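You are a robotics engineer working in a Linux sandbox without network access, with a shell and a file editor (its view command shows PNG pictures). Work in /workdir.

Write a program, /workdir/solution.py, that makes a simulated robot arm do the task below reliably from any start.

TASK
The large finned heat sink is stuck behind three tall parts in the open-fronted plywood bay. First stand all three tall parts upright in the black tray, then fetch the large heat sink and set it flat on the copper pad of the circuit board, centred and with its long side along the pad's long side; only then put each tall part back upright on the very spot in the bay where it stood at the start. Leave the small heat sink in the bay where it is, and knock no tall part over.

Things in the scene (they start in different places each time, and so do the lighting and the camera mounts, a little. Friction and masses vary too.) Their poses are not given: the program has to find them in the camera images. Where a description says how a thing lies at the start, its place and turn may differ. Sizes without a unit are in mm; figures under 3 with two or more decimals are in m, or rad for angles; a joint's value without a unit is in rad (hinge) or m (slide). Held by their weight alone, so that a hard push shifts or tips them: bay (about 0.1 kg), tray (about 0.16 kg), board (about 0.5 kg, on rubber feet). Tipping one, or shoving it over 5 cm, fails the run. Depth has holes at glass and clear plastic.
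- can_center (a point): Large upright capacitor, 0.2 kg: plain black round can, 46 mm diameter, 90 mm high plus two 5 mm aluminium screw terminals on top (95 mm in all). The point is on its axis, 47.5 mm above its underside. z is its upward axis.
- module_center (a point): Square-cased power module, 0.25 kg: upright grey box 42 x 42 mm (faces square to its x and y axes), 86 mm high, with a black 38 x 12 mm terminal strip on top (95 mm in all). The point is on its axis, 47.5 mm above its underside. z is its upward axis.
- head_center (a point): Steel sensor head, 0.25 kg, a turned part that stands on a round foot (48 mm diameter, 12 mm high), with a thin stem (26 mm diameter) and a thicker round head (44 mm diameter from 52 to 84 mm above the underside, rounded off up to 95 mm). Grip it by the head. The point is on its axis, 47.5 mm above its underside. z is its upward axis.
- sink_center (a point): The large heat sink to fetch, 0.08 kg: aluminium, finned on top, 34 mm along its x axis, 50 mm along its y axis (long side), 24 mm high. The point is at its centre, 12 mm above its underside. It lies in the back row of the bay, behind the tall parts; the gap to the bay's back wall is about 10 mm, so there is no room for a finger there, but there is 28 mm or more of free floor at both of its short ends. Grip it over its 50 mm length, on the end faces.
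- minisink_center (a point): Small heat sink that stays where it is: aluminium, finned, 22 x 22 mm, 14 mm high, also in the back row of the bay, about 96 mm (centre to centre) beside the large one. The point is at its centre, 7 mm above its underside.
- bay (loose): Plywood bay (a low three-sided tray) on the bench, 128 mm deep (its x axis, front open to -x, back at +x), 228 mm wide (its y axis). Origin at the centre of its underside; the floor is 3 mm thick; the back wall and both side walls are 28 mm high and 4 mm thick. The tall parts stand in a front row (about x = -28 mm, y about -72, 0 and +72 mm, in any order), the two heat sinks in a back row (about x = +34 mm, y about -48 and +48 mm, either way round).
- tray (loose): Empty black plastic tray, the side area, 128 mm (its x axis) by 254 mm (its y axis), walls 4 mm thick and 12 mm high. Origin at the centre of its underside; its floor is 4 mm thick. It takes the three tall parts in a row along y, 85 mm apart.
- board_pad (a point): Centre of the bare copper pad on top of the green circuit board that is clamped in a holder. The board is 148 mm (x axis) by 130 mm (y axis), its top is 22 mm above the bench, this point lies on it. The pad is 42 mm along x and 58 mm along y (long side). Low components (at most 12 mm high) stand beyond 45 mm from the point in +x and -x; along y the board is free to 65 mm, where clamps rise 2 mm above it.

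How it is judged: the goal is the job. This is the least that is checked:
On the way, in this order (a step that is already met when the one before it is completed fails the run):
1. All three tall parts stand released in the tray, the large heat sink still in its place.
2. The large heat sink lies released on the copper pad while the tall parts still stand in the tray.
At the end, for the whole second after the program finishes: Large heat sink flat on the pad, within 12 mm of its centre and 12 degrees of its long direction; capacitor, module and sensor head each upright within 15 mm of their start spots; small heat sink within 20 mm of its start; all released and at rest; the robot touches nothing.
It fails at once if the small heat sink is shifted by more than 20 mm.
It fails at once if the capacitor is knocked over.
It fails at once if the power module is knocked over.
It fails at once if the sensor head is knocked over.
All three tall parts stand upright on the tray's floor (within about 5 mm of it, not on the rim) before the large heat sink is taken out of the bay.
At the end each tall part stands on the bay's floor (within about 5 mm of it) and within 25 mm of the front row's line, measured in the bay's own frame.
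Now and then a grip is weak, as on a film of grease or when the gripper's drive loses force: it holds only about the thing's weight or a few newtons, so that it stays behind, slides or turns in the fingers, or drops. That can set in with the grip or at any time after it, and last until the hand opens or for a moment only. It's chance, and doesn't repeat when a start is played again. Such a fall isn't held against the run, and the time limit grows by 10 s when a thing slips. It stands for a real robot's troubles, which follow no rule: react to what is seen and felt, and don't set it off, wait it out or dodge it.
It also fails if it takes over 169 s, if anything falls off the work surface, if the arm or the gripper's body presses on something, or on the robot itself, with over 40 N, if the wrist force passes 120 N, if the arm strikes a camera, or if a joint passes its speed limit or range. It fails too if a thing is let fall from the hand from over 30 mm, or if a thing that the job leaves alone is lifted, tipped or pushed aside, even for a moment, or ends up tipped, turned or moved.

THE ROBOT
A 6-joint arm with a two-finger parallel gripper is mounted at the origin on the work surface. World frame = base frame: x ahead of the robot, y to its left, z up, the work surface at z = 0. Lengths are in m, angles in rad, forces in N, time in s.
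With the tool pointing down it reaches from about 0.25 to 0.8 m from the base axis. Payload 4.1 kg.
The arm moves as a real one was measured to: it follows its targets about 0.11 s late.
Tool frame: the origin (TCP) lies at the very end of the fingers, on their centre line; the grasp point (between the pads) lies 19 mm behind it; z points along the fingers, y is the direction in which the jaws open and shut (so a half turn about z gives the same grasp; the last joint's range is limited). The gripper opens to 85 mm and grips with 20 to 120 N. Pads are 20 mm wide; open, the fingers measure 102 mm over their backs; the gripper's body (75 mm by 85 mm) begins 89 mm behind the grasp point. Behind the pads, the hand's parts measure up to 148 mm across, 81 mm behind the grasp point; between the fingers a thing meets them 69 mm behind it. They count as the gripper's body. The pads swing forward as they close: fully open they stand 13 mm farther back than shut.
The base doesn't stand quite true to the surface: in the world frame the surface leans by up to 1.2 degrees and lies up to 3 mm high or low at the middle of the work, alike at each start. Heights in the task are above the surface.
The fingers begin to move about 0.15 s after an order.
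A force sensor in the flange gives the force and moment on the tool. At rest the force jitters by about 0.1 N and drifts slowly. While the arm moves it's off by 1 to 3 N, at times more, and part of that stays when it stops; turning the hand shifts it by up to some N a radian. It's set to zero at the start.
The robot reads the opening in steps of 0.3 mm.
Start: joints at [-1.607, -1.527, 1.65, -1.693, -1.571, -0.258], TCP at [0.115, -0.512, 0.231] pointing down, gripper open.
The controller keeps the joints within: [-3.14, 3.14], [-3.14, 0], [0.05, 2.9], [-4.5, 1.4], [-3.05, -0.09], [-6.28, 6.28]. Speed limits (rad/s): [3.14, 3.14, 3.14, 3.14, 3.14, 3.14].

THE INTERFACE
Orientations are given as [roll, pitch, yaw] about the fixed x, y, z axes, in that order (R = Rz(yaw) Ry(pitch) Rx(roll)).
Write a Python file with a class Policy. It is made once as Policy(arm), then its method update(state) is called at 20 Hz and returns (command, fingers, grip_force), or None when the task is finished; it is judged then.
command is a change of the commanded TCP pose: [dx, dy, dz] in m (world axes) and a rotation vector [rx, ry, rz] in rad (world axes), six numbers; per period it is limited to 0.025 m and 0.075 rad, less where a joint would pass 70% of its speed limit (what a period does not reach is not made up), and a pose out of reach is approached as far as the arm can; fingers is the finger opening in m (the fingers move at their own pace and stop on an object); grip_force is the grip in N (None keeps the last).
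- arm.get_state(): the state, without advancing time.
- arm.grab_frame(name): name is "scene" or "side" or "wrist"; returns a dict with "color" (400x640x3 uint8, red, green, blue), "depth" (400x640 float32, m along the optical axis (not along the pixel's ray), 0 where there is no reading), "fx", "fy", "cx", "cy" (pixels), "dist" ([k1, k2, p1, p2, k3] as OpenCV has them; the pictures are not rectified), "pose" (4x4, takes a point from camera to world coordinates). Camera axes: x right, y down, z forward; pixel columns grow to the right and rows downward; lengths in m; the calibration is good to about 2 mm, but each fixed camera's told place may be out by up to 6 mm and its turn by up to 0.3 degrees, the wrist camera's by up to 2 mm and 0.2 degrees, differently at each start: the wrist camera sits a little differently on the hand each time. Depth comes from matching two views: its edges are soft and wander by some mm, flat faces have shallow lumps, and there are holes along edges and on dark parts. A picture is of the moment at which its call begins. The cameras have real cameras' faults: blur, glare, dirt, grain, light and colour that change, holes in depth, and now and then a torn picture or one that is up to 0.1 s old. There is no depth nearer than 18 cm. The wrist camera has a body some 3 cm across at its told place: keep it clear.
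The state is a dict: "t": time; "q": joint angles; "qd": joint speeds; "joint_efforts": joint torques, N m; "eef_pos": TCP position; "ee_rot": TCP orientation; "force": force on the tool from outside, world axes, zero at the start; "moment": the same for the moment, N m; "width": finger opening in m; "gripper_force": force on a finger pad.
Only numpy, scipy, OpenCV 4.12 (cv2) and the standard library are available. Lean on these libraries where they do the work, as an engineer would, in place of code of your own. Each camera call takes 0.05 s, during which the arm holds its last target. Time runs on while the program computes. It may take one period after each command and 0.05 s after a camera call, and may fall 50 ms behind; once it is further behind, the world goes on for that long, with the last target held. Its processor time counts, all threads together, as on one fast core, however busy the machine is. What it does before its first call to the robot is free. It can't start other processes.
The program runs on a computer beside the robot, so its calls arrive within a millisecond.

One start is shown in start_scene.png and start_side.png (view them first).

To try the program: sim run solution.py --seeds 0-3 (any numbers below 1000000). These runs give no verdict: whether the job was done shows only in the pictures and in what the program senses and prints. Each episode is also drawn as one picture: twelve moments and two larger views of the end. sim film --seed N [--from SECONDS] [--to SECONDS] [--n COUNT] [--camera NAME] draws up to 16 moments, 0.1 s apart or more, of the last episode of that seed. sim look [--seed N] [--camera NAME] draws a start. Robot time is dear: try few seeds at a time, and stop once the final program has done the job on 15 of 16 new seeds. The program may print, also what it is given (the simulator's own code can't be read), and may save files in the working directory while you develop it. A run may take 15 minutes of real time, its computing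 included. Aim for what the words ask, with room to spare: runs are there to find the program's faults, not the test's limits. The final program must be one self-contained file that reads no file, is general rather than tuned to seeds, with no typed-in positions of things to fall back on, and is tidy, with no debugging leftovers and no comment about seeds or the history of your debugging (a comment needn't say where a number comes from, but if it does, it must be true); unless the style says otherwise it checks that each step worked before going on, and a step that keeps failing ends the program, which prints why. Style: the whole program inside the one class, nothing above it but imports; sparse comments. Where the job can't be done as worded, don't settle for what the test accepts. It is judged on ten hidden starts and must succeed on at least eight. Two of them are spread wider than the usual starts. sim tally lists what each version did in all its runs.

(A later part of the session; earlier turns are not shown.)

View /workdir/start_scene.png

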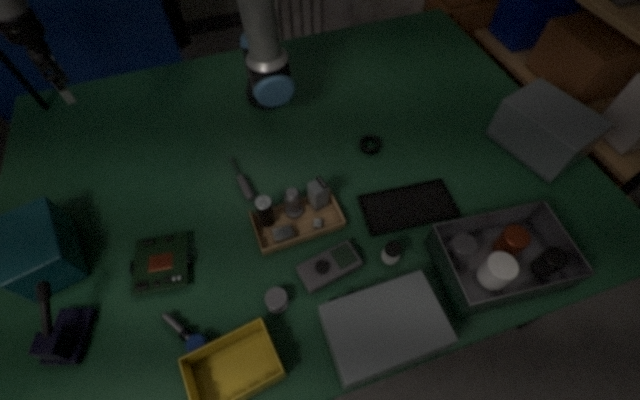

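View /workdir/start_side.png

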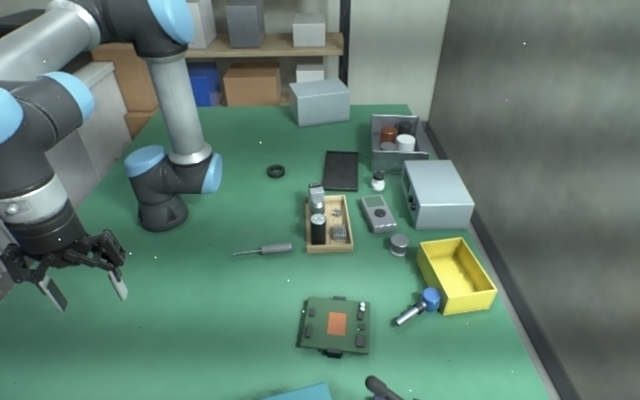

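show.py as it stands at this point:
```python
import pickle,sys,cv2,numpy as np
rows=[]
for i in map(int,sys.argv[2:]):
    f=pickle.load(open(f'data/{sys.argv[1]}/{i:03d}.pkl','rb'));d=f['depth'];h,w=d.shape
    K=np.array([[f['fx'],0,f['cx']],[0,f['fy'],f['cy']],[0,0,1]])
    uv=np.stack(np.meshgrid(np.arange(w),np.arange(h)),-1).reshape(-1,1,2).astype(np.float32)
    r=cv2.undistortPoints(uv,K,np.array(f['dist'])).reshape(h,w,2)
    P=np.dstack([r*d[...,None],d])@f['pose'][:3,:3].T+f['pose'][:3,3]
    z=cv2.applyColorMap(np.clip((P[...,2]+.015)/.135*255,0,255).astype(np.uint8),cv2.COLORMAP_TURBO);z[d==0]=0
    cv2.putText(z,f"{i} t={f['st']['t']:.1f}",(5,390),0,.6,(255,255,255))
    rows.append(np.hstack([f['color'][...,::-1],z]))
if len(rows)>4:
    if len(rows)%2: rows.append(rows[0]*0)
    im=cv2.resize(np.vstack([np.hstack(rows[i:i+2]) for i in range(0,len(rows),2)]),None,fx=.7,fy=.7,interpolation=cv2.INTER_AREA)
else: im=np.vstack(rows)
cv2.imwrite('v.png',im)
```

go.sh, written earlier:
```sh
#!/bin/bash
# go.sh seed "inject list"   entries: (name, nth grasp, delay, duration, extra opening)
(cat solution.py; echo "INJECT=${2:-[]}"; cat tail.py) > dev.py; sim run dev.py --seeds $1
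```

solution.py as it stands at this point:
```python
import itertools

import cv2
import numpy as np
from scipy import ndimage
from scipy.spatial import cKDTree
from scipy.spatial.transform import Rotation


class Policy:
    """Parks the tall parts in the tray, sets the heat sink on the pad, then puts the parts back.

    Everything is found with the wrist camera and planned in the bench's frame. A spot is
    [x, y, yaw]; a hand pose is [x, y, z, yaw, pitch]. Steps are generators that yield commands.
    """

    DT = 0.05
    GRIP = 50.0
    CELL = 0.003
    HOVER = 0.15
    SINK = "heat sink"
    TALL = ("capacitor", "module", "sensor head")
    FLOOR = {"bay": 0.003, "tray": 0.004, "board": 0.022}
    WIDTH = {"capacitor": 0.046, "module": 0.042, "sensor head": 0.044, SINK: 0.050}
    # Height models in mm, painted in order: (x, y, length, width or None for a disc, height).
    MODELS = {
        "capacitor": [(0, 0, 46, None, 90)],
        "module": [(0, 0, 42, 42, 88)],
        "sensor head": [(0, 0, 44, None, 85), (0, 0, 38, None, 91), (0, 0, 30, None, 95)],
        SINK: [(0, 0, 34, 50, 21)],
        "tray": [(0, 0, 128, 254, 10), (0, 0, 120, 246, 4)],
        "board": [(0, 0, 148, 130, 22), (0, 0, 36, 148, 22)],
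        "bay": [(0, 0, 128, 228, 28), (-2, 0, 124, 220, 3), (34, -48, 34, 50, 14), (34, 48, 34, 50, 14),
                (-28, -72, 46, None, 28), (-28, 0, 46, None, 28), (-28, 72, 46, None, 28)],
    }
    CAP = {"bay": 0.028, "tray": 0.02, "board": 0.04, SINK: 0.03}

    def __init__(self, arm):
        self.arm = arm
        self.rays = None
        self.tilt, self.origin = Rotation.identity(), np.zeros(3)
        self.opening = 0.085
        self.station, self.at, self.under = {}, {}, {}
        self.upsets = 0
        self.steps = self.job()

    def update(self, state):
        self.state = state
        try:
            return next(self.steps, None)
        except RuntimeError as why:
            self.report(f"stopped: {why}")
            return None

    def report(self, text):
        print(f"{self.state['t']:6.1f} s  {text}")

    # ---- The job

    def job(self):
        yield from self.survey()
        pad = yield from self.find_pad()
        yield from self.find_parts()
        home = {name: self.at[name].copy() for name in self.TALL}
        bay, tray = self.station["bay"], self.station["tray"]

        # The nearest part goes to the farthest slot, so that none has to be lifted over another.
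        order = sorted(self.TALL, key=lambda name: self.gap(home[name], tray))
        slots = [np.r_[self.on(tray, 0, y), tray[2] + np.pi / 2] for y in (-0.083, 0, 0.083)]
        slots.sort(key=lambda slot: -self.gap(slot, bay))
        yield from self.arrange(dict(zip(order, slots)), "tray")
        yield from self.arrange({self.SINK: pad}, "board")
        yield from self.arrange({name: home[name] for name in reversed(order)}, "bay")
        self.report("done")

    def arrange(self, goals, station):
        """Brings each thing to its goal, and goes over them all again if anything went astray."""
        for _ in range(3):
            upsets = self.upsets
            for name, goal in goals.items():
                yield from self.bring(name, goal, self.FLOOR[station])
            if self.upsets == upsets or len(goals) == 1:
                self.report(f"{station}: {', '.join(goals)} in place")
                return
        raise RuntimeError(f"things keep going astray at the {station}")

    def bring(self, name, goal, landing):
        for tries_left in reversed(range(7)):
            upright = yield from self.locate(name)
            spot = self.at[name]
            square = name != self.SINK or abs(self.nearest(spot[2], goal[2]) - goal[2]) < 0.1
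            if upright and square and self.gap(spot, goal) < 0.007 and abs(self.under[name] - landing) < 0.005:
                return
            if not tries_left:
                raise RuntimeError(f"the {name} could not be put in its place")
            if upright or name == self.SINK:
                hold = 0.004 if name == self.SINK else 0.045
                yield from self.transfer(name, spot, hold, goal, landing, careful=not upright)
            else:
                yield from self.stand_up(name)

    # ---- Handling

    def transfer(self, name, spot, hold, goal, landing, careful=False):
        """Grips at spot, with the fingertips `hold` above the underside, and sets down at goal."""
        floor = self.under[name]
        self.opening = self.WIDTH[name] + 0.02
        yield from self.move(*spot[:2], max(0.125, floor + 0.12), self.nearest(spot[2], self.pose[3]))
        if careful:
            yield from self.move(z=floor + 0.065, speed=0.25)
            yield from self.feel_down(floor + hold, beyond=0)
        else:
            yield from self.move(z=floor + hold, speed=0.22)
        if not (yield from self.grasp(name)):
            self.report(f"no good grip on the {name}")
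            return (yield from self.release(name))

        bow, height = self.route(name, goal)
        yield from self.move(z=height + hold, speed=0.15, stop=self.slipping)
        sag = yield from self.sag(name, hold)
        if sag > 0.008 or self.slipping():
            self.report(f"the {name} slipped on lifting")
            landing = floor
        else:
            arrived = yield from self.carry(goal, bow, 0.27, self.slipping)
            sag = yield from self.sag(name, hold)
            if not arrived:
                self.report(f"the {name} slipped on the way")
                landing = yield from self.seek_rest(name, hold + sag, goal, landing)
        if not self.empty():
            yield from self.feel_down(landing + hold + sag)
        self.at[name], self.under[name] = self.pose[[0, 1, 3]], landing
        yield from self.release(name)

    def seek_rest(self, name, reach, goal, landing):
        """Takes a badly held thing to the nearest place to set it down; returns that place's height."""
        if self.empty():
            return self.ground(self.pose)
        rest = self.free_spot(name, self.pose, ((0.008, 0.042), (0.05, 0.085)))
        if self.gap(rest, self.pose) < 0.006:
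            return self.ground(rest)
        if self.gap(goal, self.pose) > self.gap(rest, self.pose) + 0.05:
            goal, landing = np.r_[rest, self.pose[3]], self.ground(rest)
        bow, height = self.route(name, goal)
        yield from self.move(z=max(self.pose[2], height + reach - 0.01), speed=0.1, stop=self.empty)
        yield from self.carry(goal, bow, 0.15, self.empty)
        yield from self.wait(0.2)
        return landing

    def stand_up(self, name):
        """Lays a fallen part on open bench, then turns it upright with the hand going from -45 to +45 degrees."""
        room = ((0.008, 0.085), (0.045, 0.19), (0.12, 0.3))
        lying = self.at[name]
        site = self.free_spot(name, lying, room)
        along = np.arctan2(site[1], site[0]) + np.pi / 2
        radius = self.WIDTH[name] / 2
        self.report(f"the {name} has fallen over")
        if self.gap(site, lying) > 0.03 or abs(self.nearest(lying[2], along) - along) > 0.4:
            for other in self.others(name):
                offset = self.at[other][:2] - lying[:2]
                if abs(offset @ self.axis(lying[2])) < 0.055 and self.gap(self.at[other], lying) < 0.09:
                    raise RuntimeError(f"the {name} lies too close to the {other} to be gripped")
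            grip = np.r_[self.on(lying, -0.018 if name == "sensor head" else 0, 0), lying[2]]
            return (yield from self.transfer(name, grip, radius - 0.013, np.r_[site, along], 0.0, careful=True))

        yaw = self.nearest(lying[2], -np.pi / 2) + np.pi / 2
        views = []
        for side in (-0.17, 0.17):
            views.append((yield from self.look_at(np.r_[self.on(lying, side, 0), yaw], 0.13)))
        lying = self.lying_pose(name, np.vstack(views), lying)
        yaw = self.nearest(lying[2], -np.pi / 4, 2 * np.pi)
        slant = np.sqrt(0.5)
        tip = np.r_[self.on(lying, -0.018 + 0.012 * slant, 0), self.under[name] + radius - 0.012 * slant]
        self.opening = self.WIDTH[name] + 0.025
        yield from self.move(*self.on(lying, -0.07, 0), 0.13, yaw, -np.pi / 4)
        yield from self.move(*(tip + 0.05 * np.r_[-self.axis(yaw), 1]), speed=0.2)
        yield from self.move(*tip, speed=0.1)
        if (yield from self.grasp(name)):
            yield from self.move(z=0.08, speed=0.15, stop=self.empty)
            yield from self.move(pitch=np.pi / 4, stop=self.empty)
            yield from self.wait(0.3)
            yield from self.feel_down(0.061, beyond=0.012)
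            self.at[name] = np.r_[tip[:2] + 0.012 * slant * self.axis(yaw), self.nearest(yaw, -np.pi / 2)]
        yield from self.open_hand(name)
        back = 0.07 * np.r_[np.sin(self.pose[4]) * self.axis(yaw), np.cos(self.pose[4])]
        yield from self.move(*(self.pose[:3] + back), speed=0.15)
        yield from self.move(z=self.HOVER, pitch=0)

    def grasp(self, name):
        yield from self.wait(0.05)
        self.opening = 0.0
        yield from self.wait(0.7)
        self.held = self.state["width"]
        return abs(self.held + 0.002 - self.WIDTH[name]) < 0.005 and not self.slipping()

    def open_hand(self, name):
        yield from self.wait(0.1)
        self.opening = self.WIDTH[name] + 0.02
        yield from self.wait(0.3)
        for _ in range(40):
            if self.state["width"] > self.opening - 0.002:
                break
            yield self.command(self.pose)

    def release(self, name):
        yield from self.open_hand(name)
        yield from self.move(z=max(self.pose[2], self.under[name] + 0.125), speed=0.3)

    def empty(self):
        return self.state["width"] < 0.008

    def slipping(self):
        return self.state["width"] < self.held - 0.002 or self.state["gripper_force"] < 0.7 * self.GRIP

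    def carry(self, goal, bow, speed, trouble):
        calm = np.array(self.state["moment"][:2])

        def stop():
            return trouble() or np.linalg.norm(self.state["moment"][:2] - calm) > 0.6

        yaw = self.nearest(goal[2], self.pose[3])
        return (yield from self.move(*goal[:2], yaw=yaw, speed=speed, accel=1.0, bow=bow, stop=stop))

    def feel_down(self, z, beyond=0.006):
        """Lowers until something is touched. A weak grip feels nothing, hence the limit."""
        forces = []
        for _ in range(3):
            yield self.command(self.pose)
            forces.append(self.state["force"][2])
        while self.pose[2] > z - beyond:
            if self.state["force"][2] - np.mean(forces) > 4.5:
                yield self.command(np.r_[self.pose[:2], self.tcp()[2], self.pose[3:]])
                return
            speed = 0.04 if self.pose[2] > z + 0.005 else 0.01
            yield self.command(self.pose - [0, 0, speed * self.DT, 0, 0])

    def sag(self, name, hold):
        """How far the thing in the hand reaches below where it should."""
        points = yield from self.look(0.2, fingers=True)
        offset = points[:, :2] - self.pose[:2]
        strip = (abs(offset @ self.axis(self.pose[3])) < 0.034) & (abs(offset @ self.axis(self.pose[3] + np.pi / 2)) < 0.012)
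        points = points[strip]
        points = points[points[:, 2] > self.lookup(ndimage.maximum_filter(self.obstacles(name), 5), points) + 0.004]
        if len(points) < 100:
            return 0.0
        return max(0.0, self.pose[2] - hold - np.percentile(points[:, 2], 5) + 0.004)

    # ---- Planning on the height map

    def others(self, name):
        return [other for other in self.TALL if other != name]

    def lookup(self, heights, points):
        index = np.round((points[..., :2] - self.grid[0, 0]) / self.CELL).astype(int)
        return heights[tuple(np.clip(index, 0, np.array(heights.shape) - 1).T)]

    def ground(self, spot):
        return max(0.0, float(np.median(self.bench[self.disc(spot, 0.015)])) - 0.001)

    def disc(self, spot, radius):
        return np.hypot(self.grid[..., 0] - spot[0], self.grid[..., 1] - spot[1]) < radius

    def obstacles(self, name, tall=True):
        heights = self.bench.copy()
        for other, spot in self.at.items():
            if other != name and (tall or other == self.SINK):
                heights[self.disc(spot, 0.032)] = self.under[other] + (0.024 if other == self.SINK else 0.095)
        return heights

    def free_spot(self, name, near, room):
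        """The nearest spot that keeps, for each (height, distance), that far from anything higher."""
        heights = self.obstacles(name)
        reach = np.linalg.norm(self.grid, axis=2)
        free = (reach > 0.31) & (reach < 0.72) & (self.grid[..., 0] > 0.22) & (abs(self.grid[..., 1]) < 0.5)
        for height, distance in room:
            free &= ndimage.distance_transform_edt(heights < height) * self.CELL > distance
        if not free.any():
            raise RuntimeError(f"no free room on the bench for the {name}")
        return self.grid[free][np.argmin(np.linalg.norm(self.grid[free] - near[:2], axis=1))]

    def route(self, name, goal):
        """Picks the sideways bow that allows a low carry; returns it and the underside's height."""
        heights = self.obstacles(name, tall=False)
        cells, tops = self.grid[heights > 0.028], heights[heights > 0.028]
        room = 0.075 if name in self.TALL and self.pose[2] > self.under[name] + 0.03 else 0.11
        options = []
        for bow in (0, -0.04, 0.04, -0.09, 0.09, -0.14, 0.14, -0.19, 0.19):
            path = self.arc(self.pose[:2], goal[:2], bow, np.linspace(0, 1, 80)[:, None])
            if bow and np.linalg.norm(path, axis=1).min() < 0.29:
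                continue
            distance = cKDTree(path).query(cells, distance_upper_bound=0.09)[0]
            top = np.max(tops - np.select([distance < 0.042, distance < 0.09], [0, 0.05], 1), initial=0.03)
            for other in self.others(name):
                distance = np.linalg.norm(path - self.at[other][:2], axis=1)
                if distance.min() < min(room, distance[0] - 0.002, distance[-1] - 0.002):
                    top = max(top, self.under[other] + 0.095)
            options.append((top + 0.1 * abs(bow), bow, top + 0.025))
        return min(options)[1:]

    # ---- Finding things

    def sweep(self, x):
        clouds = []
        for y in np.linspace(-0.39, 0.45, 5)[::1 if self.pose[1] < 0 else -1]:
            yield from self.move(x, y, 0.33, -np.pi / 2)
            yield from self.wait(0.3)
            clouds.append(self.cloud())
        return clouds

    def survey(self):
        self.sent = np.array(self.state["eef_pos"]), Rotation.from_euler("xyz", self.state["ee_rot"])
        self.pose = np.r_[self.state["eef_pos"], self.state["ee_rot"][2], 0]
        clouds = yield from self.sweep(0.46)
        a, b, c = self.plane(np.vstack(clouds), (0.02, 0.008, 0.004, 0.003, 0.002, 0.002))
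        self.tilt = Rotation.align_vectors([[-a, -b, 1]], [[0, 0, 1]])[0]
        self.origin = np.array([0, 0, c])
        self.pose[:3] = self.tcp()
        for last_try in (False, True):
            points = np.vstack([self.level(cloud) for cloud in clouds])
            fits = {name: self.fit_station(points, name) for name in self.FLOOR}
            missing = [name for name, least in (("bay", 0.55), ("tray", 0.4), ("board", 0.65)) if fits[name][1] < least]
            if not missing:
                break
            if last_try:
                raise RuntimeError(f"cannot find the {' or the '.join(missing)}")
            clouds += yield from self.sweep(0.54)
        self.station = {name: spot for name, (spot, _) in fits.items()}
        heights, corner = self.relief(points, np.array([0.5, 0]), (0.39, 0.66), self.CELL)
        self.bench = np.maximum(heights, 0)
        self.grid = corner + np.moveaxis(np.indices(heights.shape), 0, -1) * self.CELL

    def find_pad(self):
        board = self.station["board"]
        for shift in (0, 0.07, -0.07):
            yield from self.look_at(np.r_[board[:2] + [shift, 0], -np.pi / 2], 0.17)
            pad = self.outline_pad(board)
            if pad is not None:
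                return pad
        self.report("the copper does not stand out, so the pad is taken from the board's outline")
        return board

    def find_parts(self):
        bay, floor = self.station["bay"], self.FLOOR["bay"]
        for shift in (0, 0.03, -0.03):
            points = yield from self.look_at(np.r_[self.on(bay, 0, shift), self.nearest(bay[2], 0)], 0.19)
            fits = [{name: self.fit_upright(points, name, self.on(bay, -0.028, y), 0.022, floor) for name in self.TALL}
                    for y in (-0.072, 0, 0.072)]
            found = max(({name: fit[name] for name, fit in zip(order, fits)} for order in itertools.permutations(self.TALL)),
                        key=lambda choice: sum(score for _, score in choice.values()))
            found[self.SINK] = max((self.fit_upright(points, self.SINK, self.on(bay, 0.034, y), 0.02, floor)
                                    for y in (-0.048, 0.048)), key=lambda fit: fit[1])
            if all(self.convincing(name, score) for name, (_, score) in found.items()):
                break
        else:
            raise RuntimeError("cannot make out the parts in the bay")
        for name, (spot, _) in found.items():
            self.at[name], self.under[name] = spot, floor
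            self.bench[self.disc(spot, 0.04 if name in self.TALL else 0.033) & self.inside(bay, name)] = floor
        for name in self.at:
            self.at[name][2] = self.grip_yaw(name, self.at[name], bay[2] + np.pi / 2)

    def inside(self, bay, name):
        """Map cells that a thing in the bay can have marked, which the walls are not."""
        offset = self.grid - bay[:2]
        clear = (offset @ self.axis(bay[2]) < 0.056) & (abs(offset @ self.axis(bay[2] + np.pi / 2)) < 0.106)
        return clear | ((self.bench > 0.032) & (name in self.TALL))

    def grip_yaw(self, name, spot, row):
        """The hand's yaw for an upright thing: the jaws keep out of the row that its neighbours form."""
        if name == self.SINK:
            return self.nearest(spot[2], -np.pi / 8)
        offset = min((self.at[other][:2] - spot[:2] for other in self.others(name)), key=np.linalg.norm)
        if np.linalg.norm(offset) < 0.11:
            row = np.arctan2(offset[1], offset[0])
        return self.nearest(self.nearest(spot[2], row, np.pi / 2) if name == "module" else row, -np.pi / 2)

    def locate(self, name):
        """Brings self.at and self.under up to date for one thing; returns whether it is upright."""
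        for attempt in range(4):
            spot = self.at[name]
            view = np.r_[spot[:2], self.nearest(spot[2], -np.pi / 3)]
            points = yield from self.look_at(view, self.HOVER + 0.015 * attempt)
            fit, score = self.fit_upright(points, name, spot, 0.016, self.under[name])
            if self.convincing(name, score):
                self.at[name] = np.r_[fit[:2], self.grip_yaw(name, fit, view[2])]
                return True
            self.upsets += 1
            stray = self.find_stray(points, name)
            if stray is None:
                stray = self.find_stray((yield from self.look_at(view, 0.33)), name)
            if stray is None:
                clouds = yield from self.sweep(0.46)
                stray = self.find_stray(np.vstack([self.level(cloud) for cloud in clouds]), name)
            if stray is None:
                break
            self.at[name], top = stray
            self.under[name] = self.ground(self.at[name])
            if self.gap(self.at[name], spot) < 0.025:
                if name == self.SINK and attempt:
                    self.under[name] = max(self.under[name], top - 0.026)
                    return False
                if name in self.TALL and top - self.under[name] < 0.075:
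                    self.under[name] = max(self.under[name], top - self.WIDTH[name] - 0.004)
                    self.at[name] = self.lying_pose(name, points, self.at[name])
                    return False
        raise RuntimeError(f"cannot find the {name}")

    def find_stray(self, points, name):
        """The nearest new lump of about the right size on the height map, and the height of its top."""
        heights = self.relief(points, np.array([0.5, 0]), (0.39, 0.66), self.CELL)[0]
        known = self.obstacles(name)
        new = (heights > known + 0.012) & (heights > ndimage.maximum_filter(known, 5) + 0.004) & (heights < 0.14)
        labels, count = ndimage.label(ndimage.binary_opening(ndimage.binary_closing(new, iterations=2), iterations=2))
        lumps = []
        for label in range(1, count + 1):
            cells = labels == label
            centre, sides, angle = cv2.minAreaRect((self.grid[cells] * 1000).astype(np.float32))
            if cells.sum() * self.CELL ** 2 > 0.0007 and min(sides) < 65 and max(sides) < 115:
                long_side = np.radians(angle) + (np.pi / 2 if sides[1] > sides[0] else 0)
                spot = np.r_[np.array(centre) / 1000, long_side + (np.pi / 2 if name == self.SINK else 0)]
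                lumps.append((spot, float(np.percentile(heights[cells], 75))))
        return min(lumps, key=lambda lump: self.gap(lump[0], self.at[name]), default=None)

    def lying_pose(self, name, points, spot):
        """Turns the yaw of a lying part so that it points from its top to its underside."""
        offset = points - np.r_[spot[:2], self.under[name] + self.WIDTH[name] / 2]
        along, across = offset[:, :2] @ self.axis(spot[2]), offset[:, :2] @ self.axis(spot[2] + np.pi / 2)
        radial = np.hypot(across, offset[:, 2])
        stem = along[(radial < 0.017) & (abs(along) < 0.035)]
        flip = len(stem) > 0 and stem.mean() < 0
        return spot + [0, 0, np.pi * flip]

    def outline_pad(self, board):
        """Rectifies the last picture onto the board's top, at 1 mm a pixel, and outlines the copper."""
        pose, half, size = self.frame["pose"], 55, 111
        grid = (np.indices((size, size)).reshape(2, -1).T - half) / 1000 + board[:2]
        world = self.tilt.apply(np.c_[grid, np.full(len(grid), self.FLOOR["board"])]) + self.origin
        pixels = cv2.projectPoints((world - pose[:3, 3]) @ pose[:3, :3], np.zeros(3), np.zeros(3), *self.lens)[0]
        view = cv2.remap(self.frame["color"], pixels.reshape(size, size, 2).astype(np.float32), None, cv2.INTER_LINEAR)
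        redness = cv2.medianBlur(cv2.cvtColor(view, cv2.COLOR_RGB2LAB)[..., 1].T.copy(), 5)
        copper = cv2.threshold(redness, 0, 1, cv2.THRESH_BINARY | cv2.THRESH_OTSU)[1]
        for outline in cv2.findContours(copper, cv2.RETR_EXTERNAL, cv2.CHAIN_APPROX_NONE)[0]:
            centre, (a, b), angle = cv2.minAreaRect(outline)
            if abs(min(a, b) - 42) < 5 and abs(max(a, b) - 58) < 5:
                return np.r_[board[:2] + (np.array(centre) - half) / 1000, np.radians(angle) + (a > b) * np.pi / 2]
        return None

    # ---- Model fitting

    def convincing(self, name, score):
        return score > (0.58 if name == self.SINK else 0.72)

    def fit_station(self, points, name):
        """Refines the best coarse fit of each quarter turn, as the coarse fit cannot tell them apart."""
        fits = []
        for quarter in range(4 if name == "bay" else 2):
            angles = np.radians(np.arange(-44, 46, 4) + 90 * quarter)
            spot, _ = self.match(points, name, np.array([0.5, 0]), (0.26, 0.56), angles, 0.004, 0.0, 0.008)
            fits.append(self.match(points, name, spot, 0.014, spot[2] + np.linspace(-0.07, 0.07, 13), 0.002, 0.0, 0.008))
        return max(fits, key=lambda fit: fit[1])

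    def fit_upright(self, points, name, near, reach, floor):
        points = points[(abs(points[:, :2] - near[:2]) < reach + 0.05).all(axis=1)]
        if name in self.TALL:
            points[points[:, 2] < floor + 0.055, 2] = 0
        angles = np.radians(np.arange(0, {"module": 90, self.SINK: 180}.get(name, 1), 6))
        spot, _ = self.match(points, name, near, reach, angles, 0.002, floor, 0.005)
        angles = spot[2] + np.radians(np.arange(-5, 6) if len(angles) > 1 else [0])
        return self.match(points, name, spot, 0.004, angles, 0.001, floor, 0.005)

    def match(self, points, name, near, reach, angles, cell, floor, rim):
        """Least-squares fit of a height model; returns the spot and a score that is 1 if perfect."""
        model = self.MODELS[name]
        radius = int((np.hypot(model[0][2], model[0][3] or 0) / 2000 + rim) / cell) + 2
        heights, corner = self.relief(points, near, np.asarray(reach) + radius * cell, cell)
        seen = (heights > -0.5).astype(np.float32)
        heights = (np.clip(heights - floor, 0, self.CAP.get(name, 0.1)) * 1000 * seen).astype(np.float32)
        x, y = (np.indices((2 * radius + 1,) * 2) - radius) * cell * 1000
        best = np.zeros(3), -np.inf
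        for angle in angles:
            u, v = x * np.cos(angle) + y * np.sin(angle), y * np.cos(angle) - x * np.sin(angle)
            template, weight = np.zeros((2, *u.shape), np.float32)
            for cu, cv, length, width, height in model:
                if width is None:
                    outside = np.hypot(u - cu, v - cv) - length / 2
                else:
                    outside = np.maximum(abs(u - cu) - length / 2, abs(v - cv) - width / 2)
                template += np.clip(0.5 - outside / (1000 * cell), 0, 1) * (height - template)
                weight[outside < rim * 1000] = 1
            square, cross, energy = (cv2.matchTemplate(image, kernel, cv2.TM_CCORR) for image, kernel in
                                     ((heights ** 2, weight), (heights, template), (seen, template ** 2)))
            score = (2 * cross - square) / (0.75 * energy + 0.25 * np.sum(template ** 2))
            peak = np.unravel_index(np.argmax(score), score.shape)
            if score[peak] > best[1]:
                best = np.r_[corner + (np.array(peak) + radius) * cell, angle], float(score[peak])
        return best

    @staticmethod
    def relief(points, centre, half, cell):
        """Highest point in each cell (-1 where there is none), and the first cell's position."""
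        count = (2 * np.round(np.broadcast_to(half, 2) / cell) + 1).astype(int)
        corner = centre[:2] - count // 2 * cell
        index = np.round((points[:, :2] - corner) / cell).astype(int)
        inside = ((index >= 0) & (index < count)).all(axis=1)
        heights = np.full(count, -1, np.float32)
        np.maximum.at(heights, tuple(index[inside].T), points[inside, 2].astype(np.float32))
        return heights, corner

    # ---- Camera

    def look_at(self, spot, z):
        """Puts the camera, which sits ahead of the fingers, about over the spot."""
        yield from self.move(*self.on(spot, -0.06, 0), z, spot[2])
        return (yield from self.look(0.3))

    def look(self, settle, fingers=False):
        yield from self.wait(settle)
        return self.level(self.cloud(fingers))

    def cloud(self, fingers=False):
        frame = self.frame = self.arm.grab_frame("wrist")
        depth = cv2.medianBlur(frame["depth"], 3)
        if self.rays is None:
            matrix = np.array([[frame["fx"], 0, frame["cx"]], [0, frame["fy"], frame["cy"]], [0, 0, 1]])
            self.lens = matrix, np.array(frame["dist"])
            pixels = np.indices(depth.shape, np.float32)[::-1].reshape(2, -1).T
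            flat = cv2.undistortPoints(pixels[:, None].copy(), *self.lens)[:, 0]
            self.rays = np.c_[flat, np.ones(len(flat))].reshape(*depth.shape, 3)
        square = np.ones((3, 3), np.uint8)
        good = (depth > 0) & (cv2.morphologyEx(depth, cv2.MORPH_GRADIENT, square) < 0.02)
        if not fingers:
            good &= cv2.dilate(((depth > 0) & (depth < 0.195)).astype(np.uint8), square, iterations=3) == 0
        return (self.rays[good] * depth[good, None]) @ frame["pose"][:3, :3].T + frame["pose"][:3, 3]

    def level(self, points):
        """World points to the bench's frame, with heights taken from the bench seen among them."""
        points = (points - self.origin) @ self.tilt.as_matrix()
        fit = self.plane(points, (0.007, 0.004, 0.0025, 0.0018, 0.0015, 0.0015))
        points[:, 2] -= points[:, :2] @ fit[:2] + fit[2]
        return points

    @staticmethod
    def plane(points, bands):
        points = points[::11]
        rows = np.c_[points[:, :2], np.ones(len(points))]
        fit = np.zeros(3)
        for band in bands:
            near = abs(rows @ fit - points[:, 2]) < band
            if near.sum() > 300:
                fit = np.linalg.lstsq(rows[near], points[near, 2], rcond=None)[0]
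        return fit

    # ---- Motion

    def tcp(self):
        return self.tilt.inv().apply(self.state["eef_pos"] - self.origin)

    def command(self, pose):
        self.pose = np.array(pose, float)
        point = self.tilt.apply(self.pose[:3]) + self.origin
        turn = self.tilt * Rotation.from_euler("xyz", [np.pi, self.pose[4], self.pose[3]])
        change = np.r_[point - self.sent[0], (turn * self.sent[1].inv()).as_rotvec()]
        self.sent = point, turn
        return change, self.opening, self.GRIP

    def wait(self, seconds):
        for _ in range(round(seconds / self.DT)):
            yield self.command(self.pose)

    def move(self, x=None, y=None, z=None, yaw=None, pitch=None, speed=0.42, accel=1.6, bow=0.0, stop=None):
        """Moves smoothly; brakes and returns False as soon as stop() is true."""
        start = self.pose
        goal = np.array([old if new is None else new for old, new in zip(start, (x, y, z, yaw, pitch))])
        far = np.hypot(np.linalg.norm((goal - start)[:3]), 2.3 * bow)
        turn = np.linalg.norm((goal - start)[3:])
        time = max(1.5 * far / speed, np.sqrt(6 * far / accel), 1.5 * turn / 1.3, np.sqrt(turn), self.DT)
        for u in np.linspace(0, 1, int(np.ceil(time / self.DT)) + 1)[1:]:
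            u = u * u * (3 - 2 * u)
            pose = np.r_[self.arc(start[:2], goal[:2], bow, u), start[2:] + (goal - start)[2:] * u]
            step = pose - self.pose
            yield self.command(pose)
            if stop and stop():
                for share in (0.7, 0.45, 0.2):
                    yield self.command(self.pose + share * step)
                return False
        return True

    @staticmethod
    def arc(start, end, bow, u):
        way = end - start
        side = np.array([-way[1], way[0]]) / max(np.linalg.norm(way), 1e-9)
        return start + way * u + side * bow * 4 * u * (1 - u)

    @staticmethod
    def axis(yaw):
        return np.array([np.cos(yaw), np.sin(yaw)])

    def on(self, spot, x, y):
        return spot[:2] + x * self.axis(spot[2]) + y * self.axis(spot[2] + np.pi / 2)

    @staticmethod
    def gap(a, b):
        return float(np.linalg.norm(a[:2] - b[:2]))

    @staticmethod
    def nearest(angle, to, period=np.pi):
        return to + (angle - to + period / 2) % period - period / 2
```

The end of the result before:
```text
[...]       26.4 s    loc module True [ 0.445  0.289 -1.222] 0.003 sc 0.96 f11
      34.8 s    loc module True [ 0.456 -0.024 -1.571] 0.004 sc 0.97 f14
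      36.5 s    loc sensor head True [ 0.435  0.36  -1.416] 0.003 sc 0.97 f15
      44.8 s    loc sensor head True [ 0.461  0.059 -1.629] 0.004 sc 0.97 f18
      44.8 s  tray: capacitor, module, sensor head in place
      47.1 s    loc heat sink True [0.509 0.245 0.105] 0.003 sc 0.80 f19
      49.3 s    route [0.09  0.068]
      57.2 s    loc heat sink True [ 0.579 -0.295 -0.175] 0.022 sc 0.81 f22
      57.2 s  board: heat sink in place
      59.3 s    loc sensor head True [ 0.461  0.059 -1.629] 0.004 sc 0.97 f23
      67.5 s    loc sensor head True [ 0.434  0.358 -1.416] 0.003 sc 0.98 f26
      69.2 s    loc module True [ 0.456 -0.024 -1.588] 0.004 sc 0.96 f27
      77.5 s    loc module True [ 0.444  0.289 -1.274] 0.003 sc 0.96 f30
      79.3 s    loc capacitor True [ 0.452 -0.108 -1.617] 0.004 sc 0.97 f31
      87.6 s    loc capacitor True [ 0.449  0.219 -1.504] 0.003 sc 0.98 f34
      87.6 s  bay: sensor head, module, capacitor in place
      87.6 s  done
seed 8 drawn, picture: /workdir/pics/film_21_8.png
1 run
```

```bash
cd /workdir; sed -i 's/spot, 0.014, spot\[2\] + np.linspace/spot, 0.04, spot[2] + np.linspace/; s/(("bay", 0.55), ("tray", 0.4), ("board", 0.65))/(("bay", 0.6), ("tray", 0.55), ("board", 0.7))/' solution.py
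./go.sh 12 '[("capacitor",0,1.7,0.5,0.003),("module",0,1.7,0.5,0.003),("sensor head",0,1.7,0.5,0.003),("heat sink",0,1.7,0.5,0.003)]'
```

```text
seed 12: stopped at 169.01 s: out of time (169.01 s, 2.02 s of it while the program computed)
  peaks (forces smoothed over 0.04 s; joint_speed as a share of its limit): {'wrist_N': 13.19, 'joint_speed': 0.68}
  printed:
    data/r12
      14.4 s    loc capacitor True [ 0.527 -0.132 -1.747] 0.003 sc 0.97 f7
      18.5 s    sag 0.0147 f9
      18.5 s  the capacitor slipped on the way
      23.5 s    lying [ 0.515 -0.429  1.508] [ 0.515 -0.429  1.508] f11
      23.5 s    loc capacitor False [ 0.515 -0.429  1.508] 0.003 sc 0.00 f11
      23.5 s  the capacitor has fallen over
      33.2 s    lying [ 0.371 -0.412  0.719] [ 0.371 -0.412  0.719] f14
      33.2 s    loc capacitor False [ 0.371 -0.412  0.719] 0.000 sc 0.00 f14
      33.2 s  the capacitor has fallen over
      37.0 s    lying [ 0.371 -0.412  0.719] [ 0.371 -0.412  0.719] f16
      51.8 s    loc capacitor True [ 0.367 -0.413 -2.423] 0.000 sc 0.97 f17
      59.4 s    loc capacitor True [ 0.516 -0.464 -1.687] 0.004 sc 0.97 f20
      61.2 s    loc module True [ 0.54  -0.063 -1.571] 0.003 sc 0.96 f21
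      65.4 s    sag 0.0135 f23
      65.4 s  the module slipped on the way
      70.4 s    lying [ 0.52  -0.343  1.228] [ 0.52  -0.343  1.228] f25
      70.4 s    loc module False [ 0.52  -0.343  1.228] 0.004 sc 0.00 f25
      70.4 s  the module has fallen over
      80.2 s    lying [ 0.384 -0.287  0.927] [ 0.384 -0.287  0.927] f28
      80.2 s    loc module False [ 0.384 -0.287  0.927] 0.000 sc 0.00 f28
      80.2 s  the module has fallen over
      84.0 s    lying [ 0.384 -0.287  0.927] [ 0.384 -0.287  0.927] f30
      98.9 s    loc module True [ 0.38  -0.291 -2.234] 0.000 sc 0.96 f31
     106.6 s    loc module True [ 0.527 -0.382 -1.676] 0.004 sc 0.94 f34
     108.4 s    loc sensor head True [ 0.549  0.013 -1.681] 0.003 sc 0.97 f35
     112.6 s    sag 0.0238 f37
     112.6 s  the sensor head slipped on the way
     115.9 s    lying [ 0.532 -0.281  1.515] [ 0.532 -0.281  1.515] f39
     115.9 s    loc sensor head False [ 0.532 -0.281  1.515] 0.004 sc 0.00 f39
     115.9 s  the sensor head has fallen over
     125.4 s    lying [ 0.507 -0.059  1.406] [ 0.507 -0.059  1.406] f42
     125.4 s    loc sensor head False [ 0.507 -0.059  1.406] 0.002 sc 0.00 f42
     125.4 s  the sensor head has fallen over
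     129.2 s    lying [ 0.507 -0.059  1.406] [ 0.507 -0.059  1.406] f44
     143.7 s    loc sensor head True [ 0.494 -0.059 -1.736] 0.002 sc 0.97 f45
     151.6 s    loc sensor head True [ 0.545 -0.3   -1.781] 0.004 sc 0.97 f48
     158.5 s    loc sensor head True [ 0.536 -0.3   -1.675] 0.004 sc 0.97 f51
     159.7 s    loc capacitor True [ 0.516 -0.464 -1.699] 0.004 sc 0.97 f52
     160.6 s    loc module True [ 0.526 -0.381 -1.676] 0.004 sc 0.96 f53
     161.6 s    loc sensor head True [ 0.537 -0.3   -1.701] 0.004 sc 0.97 f54
     161.6 s  tray: capacitor, module, sensor head in place
     163.8 s    loc heat sink True [ 0.604 -0.018 -0.07 ] 0.003 sc 0.82 f55
     168.2 s    sag 0.0455 f57
     168.2 s  the heat sink slipped on the way
seed 12 drawn, picture: /workdir/pics/film_22_12.png
1 run
```

```bash
cd /workdir; sim film --seed 12 --from 17.2 --to 20.2 --n 16 --camera side; ls -t pics | head -1; python3 show.py r12 9 11 14 15 16 17 28 29 30 42 43 44 48 57
```

View /workdir/v.png

```text
picture: /workdir/pics/part_0_12.png
part_0_12.png
Traceback (most recent call last):
  File "/workdir/show.py", line 4, in <module>
    f=pickle.load(open(f'data/{sys.argv[1]}/{i:03d}.pkl','rb'));d=f['depth'];h,w=d.shape
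                  ~~~~^^^^^^^^^^^^^^^^^^^^^^^^^^^^^^^^^^^^^^^^
FileNotFoundError: [Errno 2] No such file or directory: 'data/r12/057.pkl'
```

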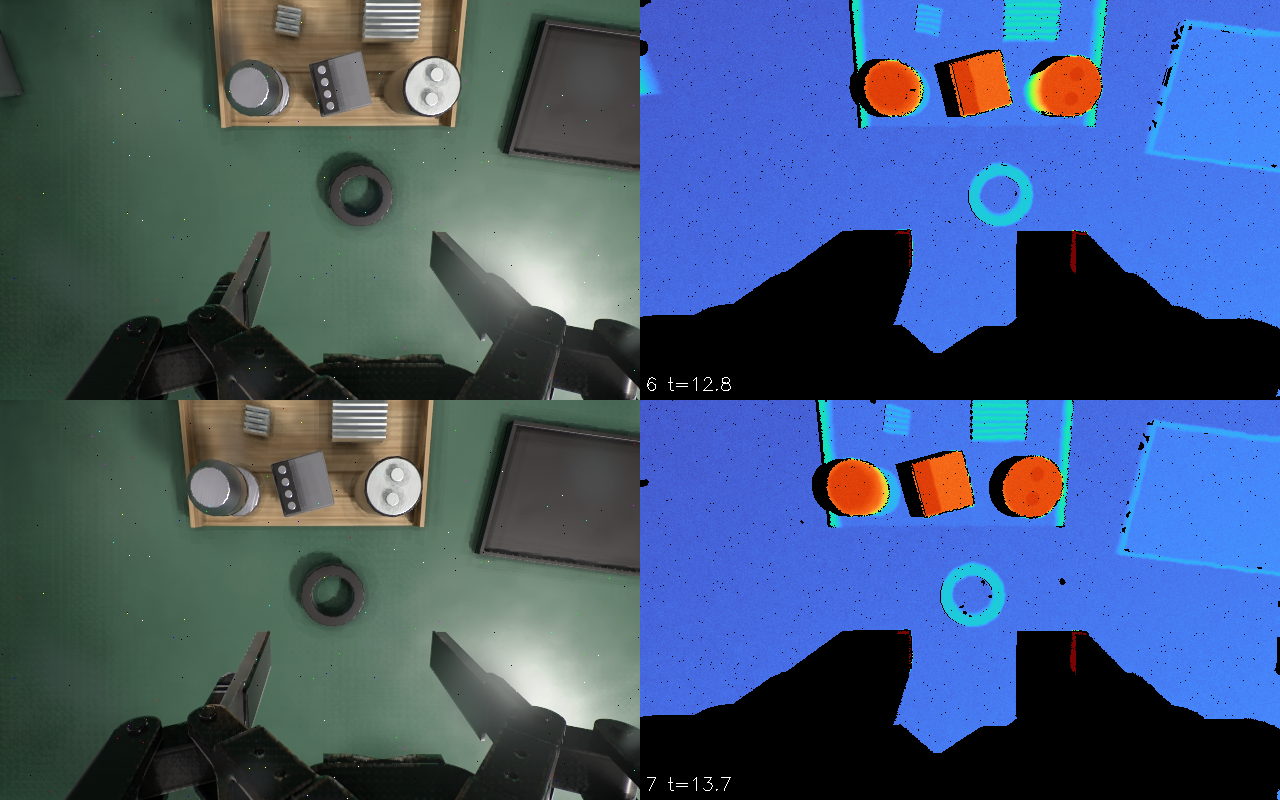

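```bash
cd /workdir; python3 show.py r12 9 11 14 15 16 17 28 29 30 42 43 44 45 48
```

View /workdir/v.png

View /workdir/pics/part_0_12.png

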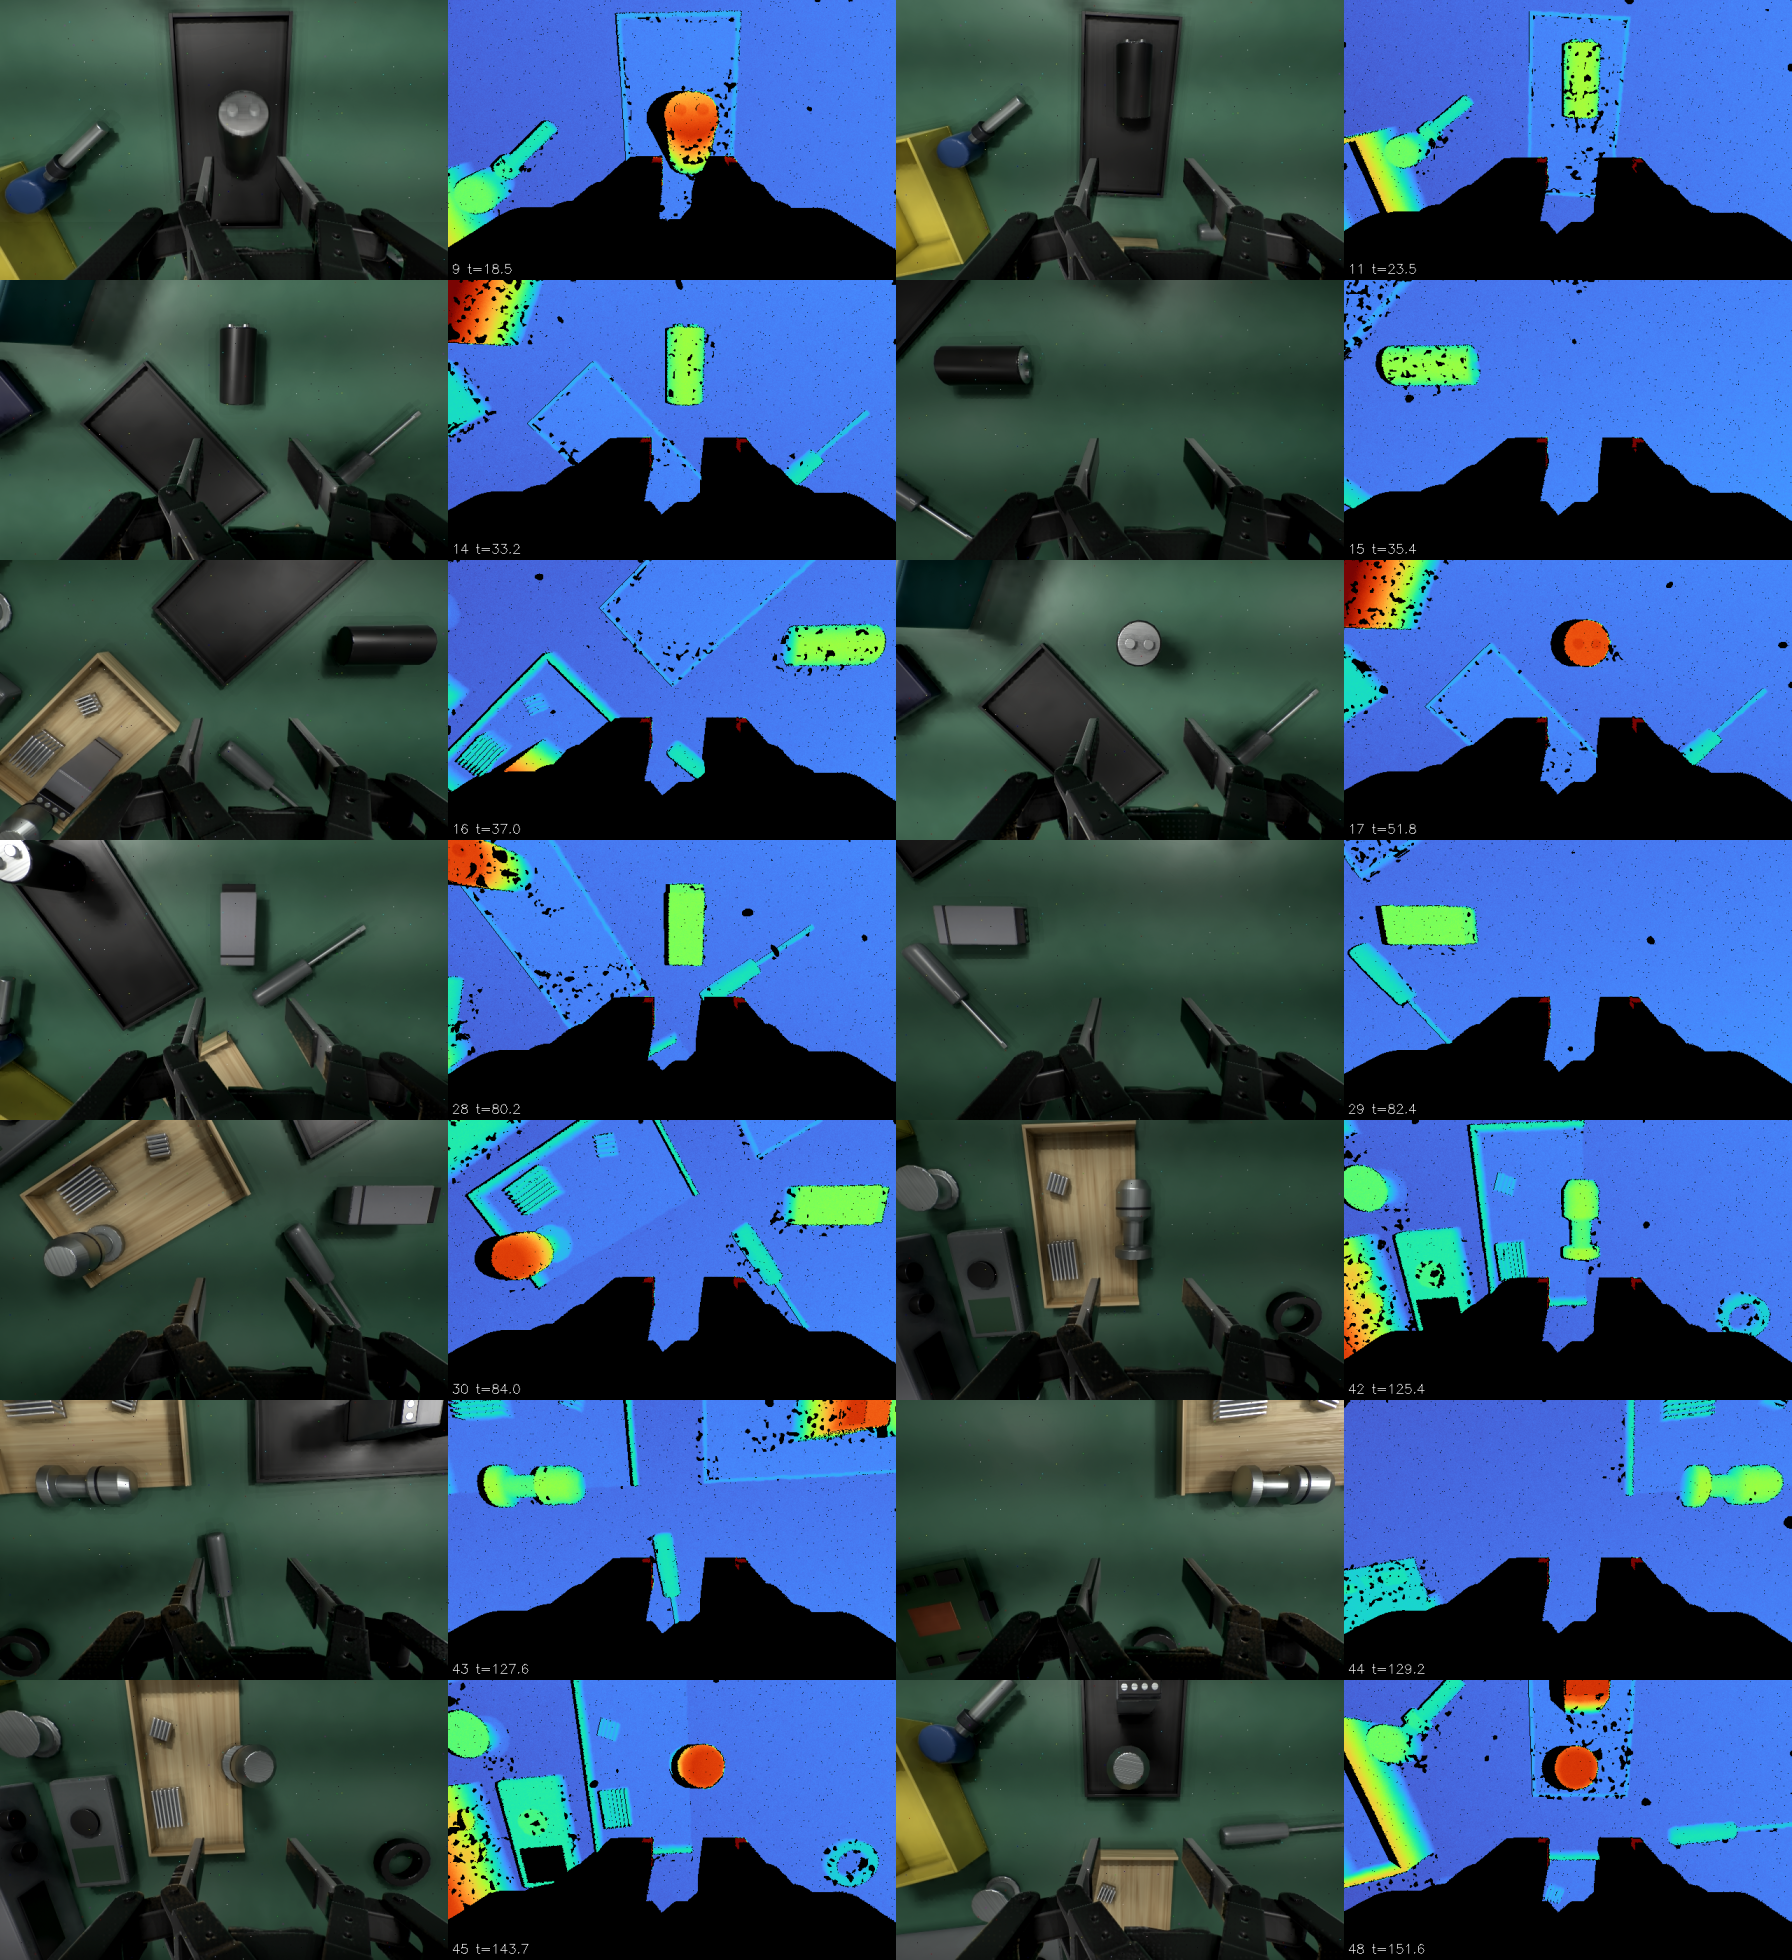

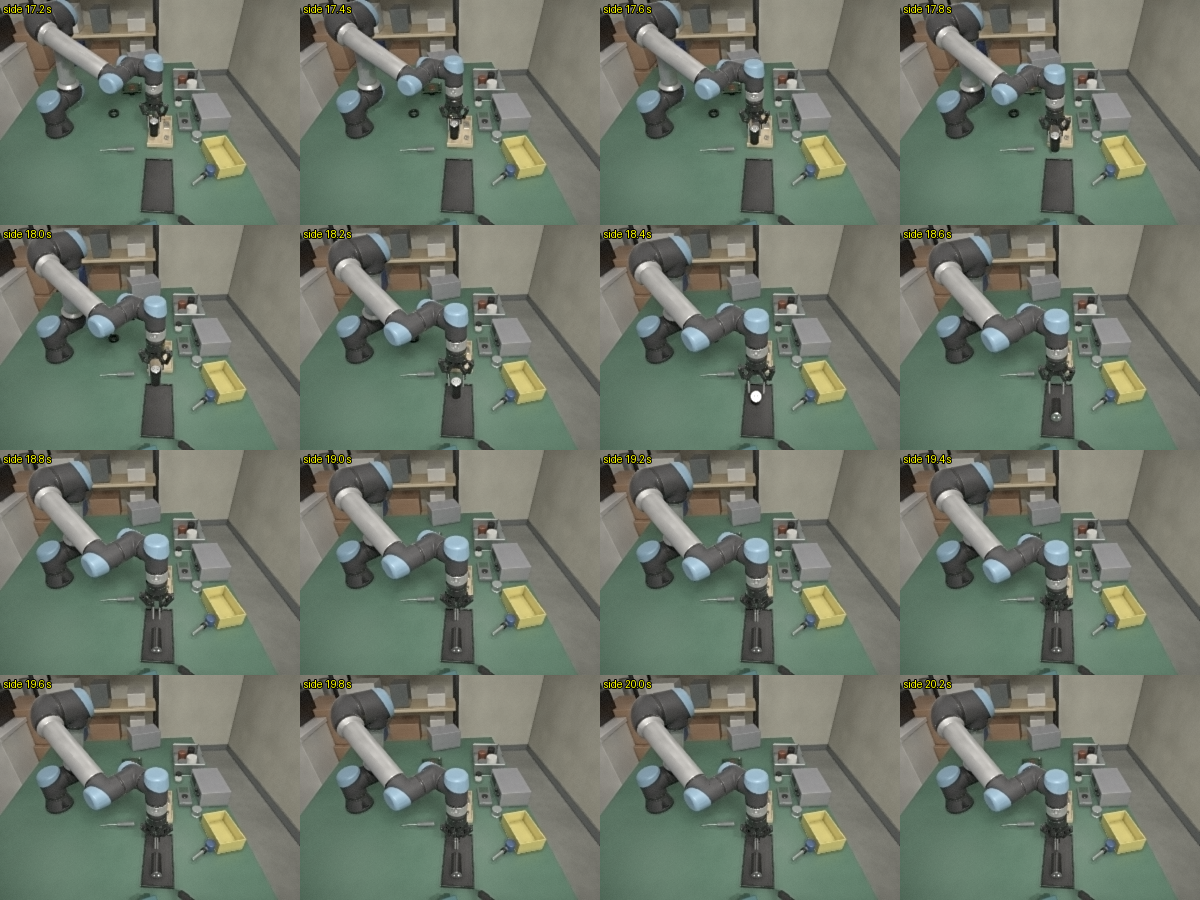

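```bash
cd /workdir; cat > off5.py <<'E'
import pickle,numpy as np,sys,cv2
from solution import *
np.set_printoptions(precision=1,suppress=True,linewidth=200)
rows=[]
for k in sys.argv[1:]:
  lg=pickle.load(open(f'data/{k}/log.pk','rb'));p=Policy(None);p.tilt=lg['tilt'];p.origin=lg['origin']
  prev=0
  for c in lg['calls']:
    if len(c)==1: continue
    name,P,s,u,fi=c
    two=fi-prev==2;prev=fi
    if not two: continue
    o=(P-np.r_[s[:2],u+p.WIDTH[name]/2])*1000;a=o[:,:2]@p.axis(s[2]);b=o[:,:2]@p.axis(s[2]+np.pi/2);z=o[:,2]
    im=np.zeros((240,560*2,3),np.uint8)
    for j,(vv,m) in enumerate(((z,abs(b)<18),(b,abs(z)<16))):
        m=m&(abs(a)<69)&(abs(vv)<29);im[(120-vv[m]*4).astype(int),(280+a[m]*4).astype(int)+560*j]=255
    for sg in (-1,1):
        m=(abs(b)<18)&(abs(z)<16)&(a*sg>30)&(a*sg<60);print(name,sg,m.sum(),np.percentile(a[m]*sg,[5,25,50,75,95]))
    cr=[]
    for i in (fi-1,fi):
        f=pickle.load(open(f'data/{k}/{i:03d}.pkl','rb'));w=p.tilt.apply(np.r_[s[:2],.023])+p.origin;l=(w-f['pose'][:3,3])@f['pose'][:3,:3]
        cr.append(cv2.resize(cv2.getRectSubPix(f['color'][...,::-1].copy(),(180,120),(l[0]/l[2]*f['fx']+f['cx'],l[1]/l[2]*f['fy']+f['cy'])),None,fx=2,fy=2))
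    rows.append(np.hstack([im]+cr))
cv2.imwrite('v.png',np.vstack(rows))
E
python3 off5.py r12
```

View /workdir/v.png

```text
capacitor -1 806 [32.5 41.1 41.9 42.7 45.9]
capacitor 1 823 [33.3 48.  49.1 49.4 49.8]
module -1 161 [45.  46.1 46.5 46.7 47.2]
module 1 593 [48.6 48.9 49.3 49.5 49.8]
sensor head -1 1067 [32.1 40.1 44.8 47.2 48. ]
sensor head 1 1526 [31.5 33.8 47.4 47.9 48.4]
```

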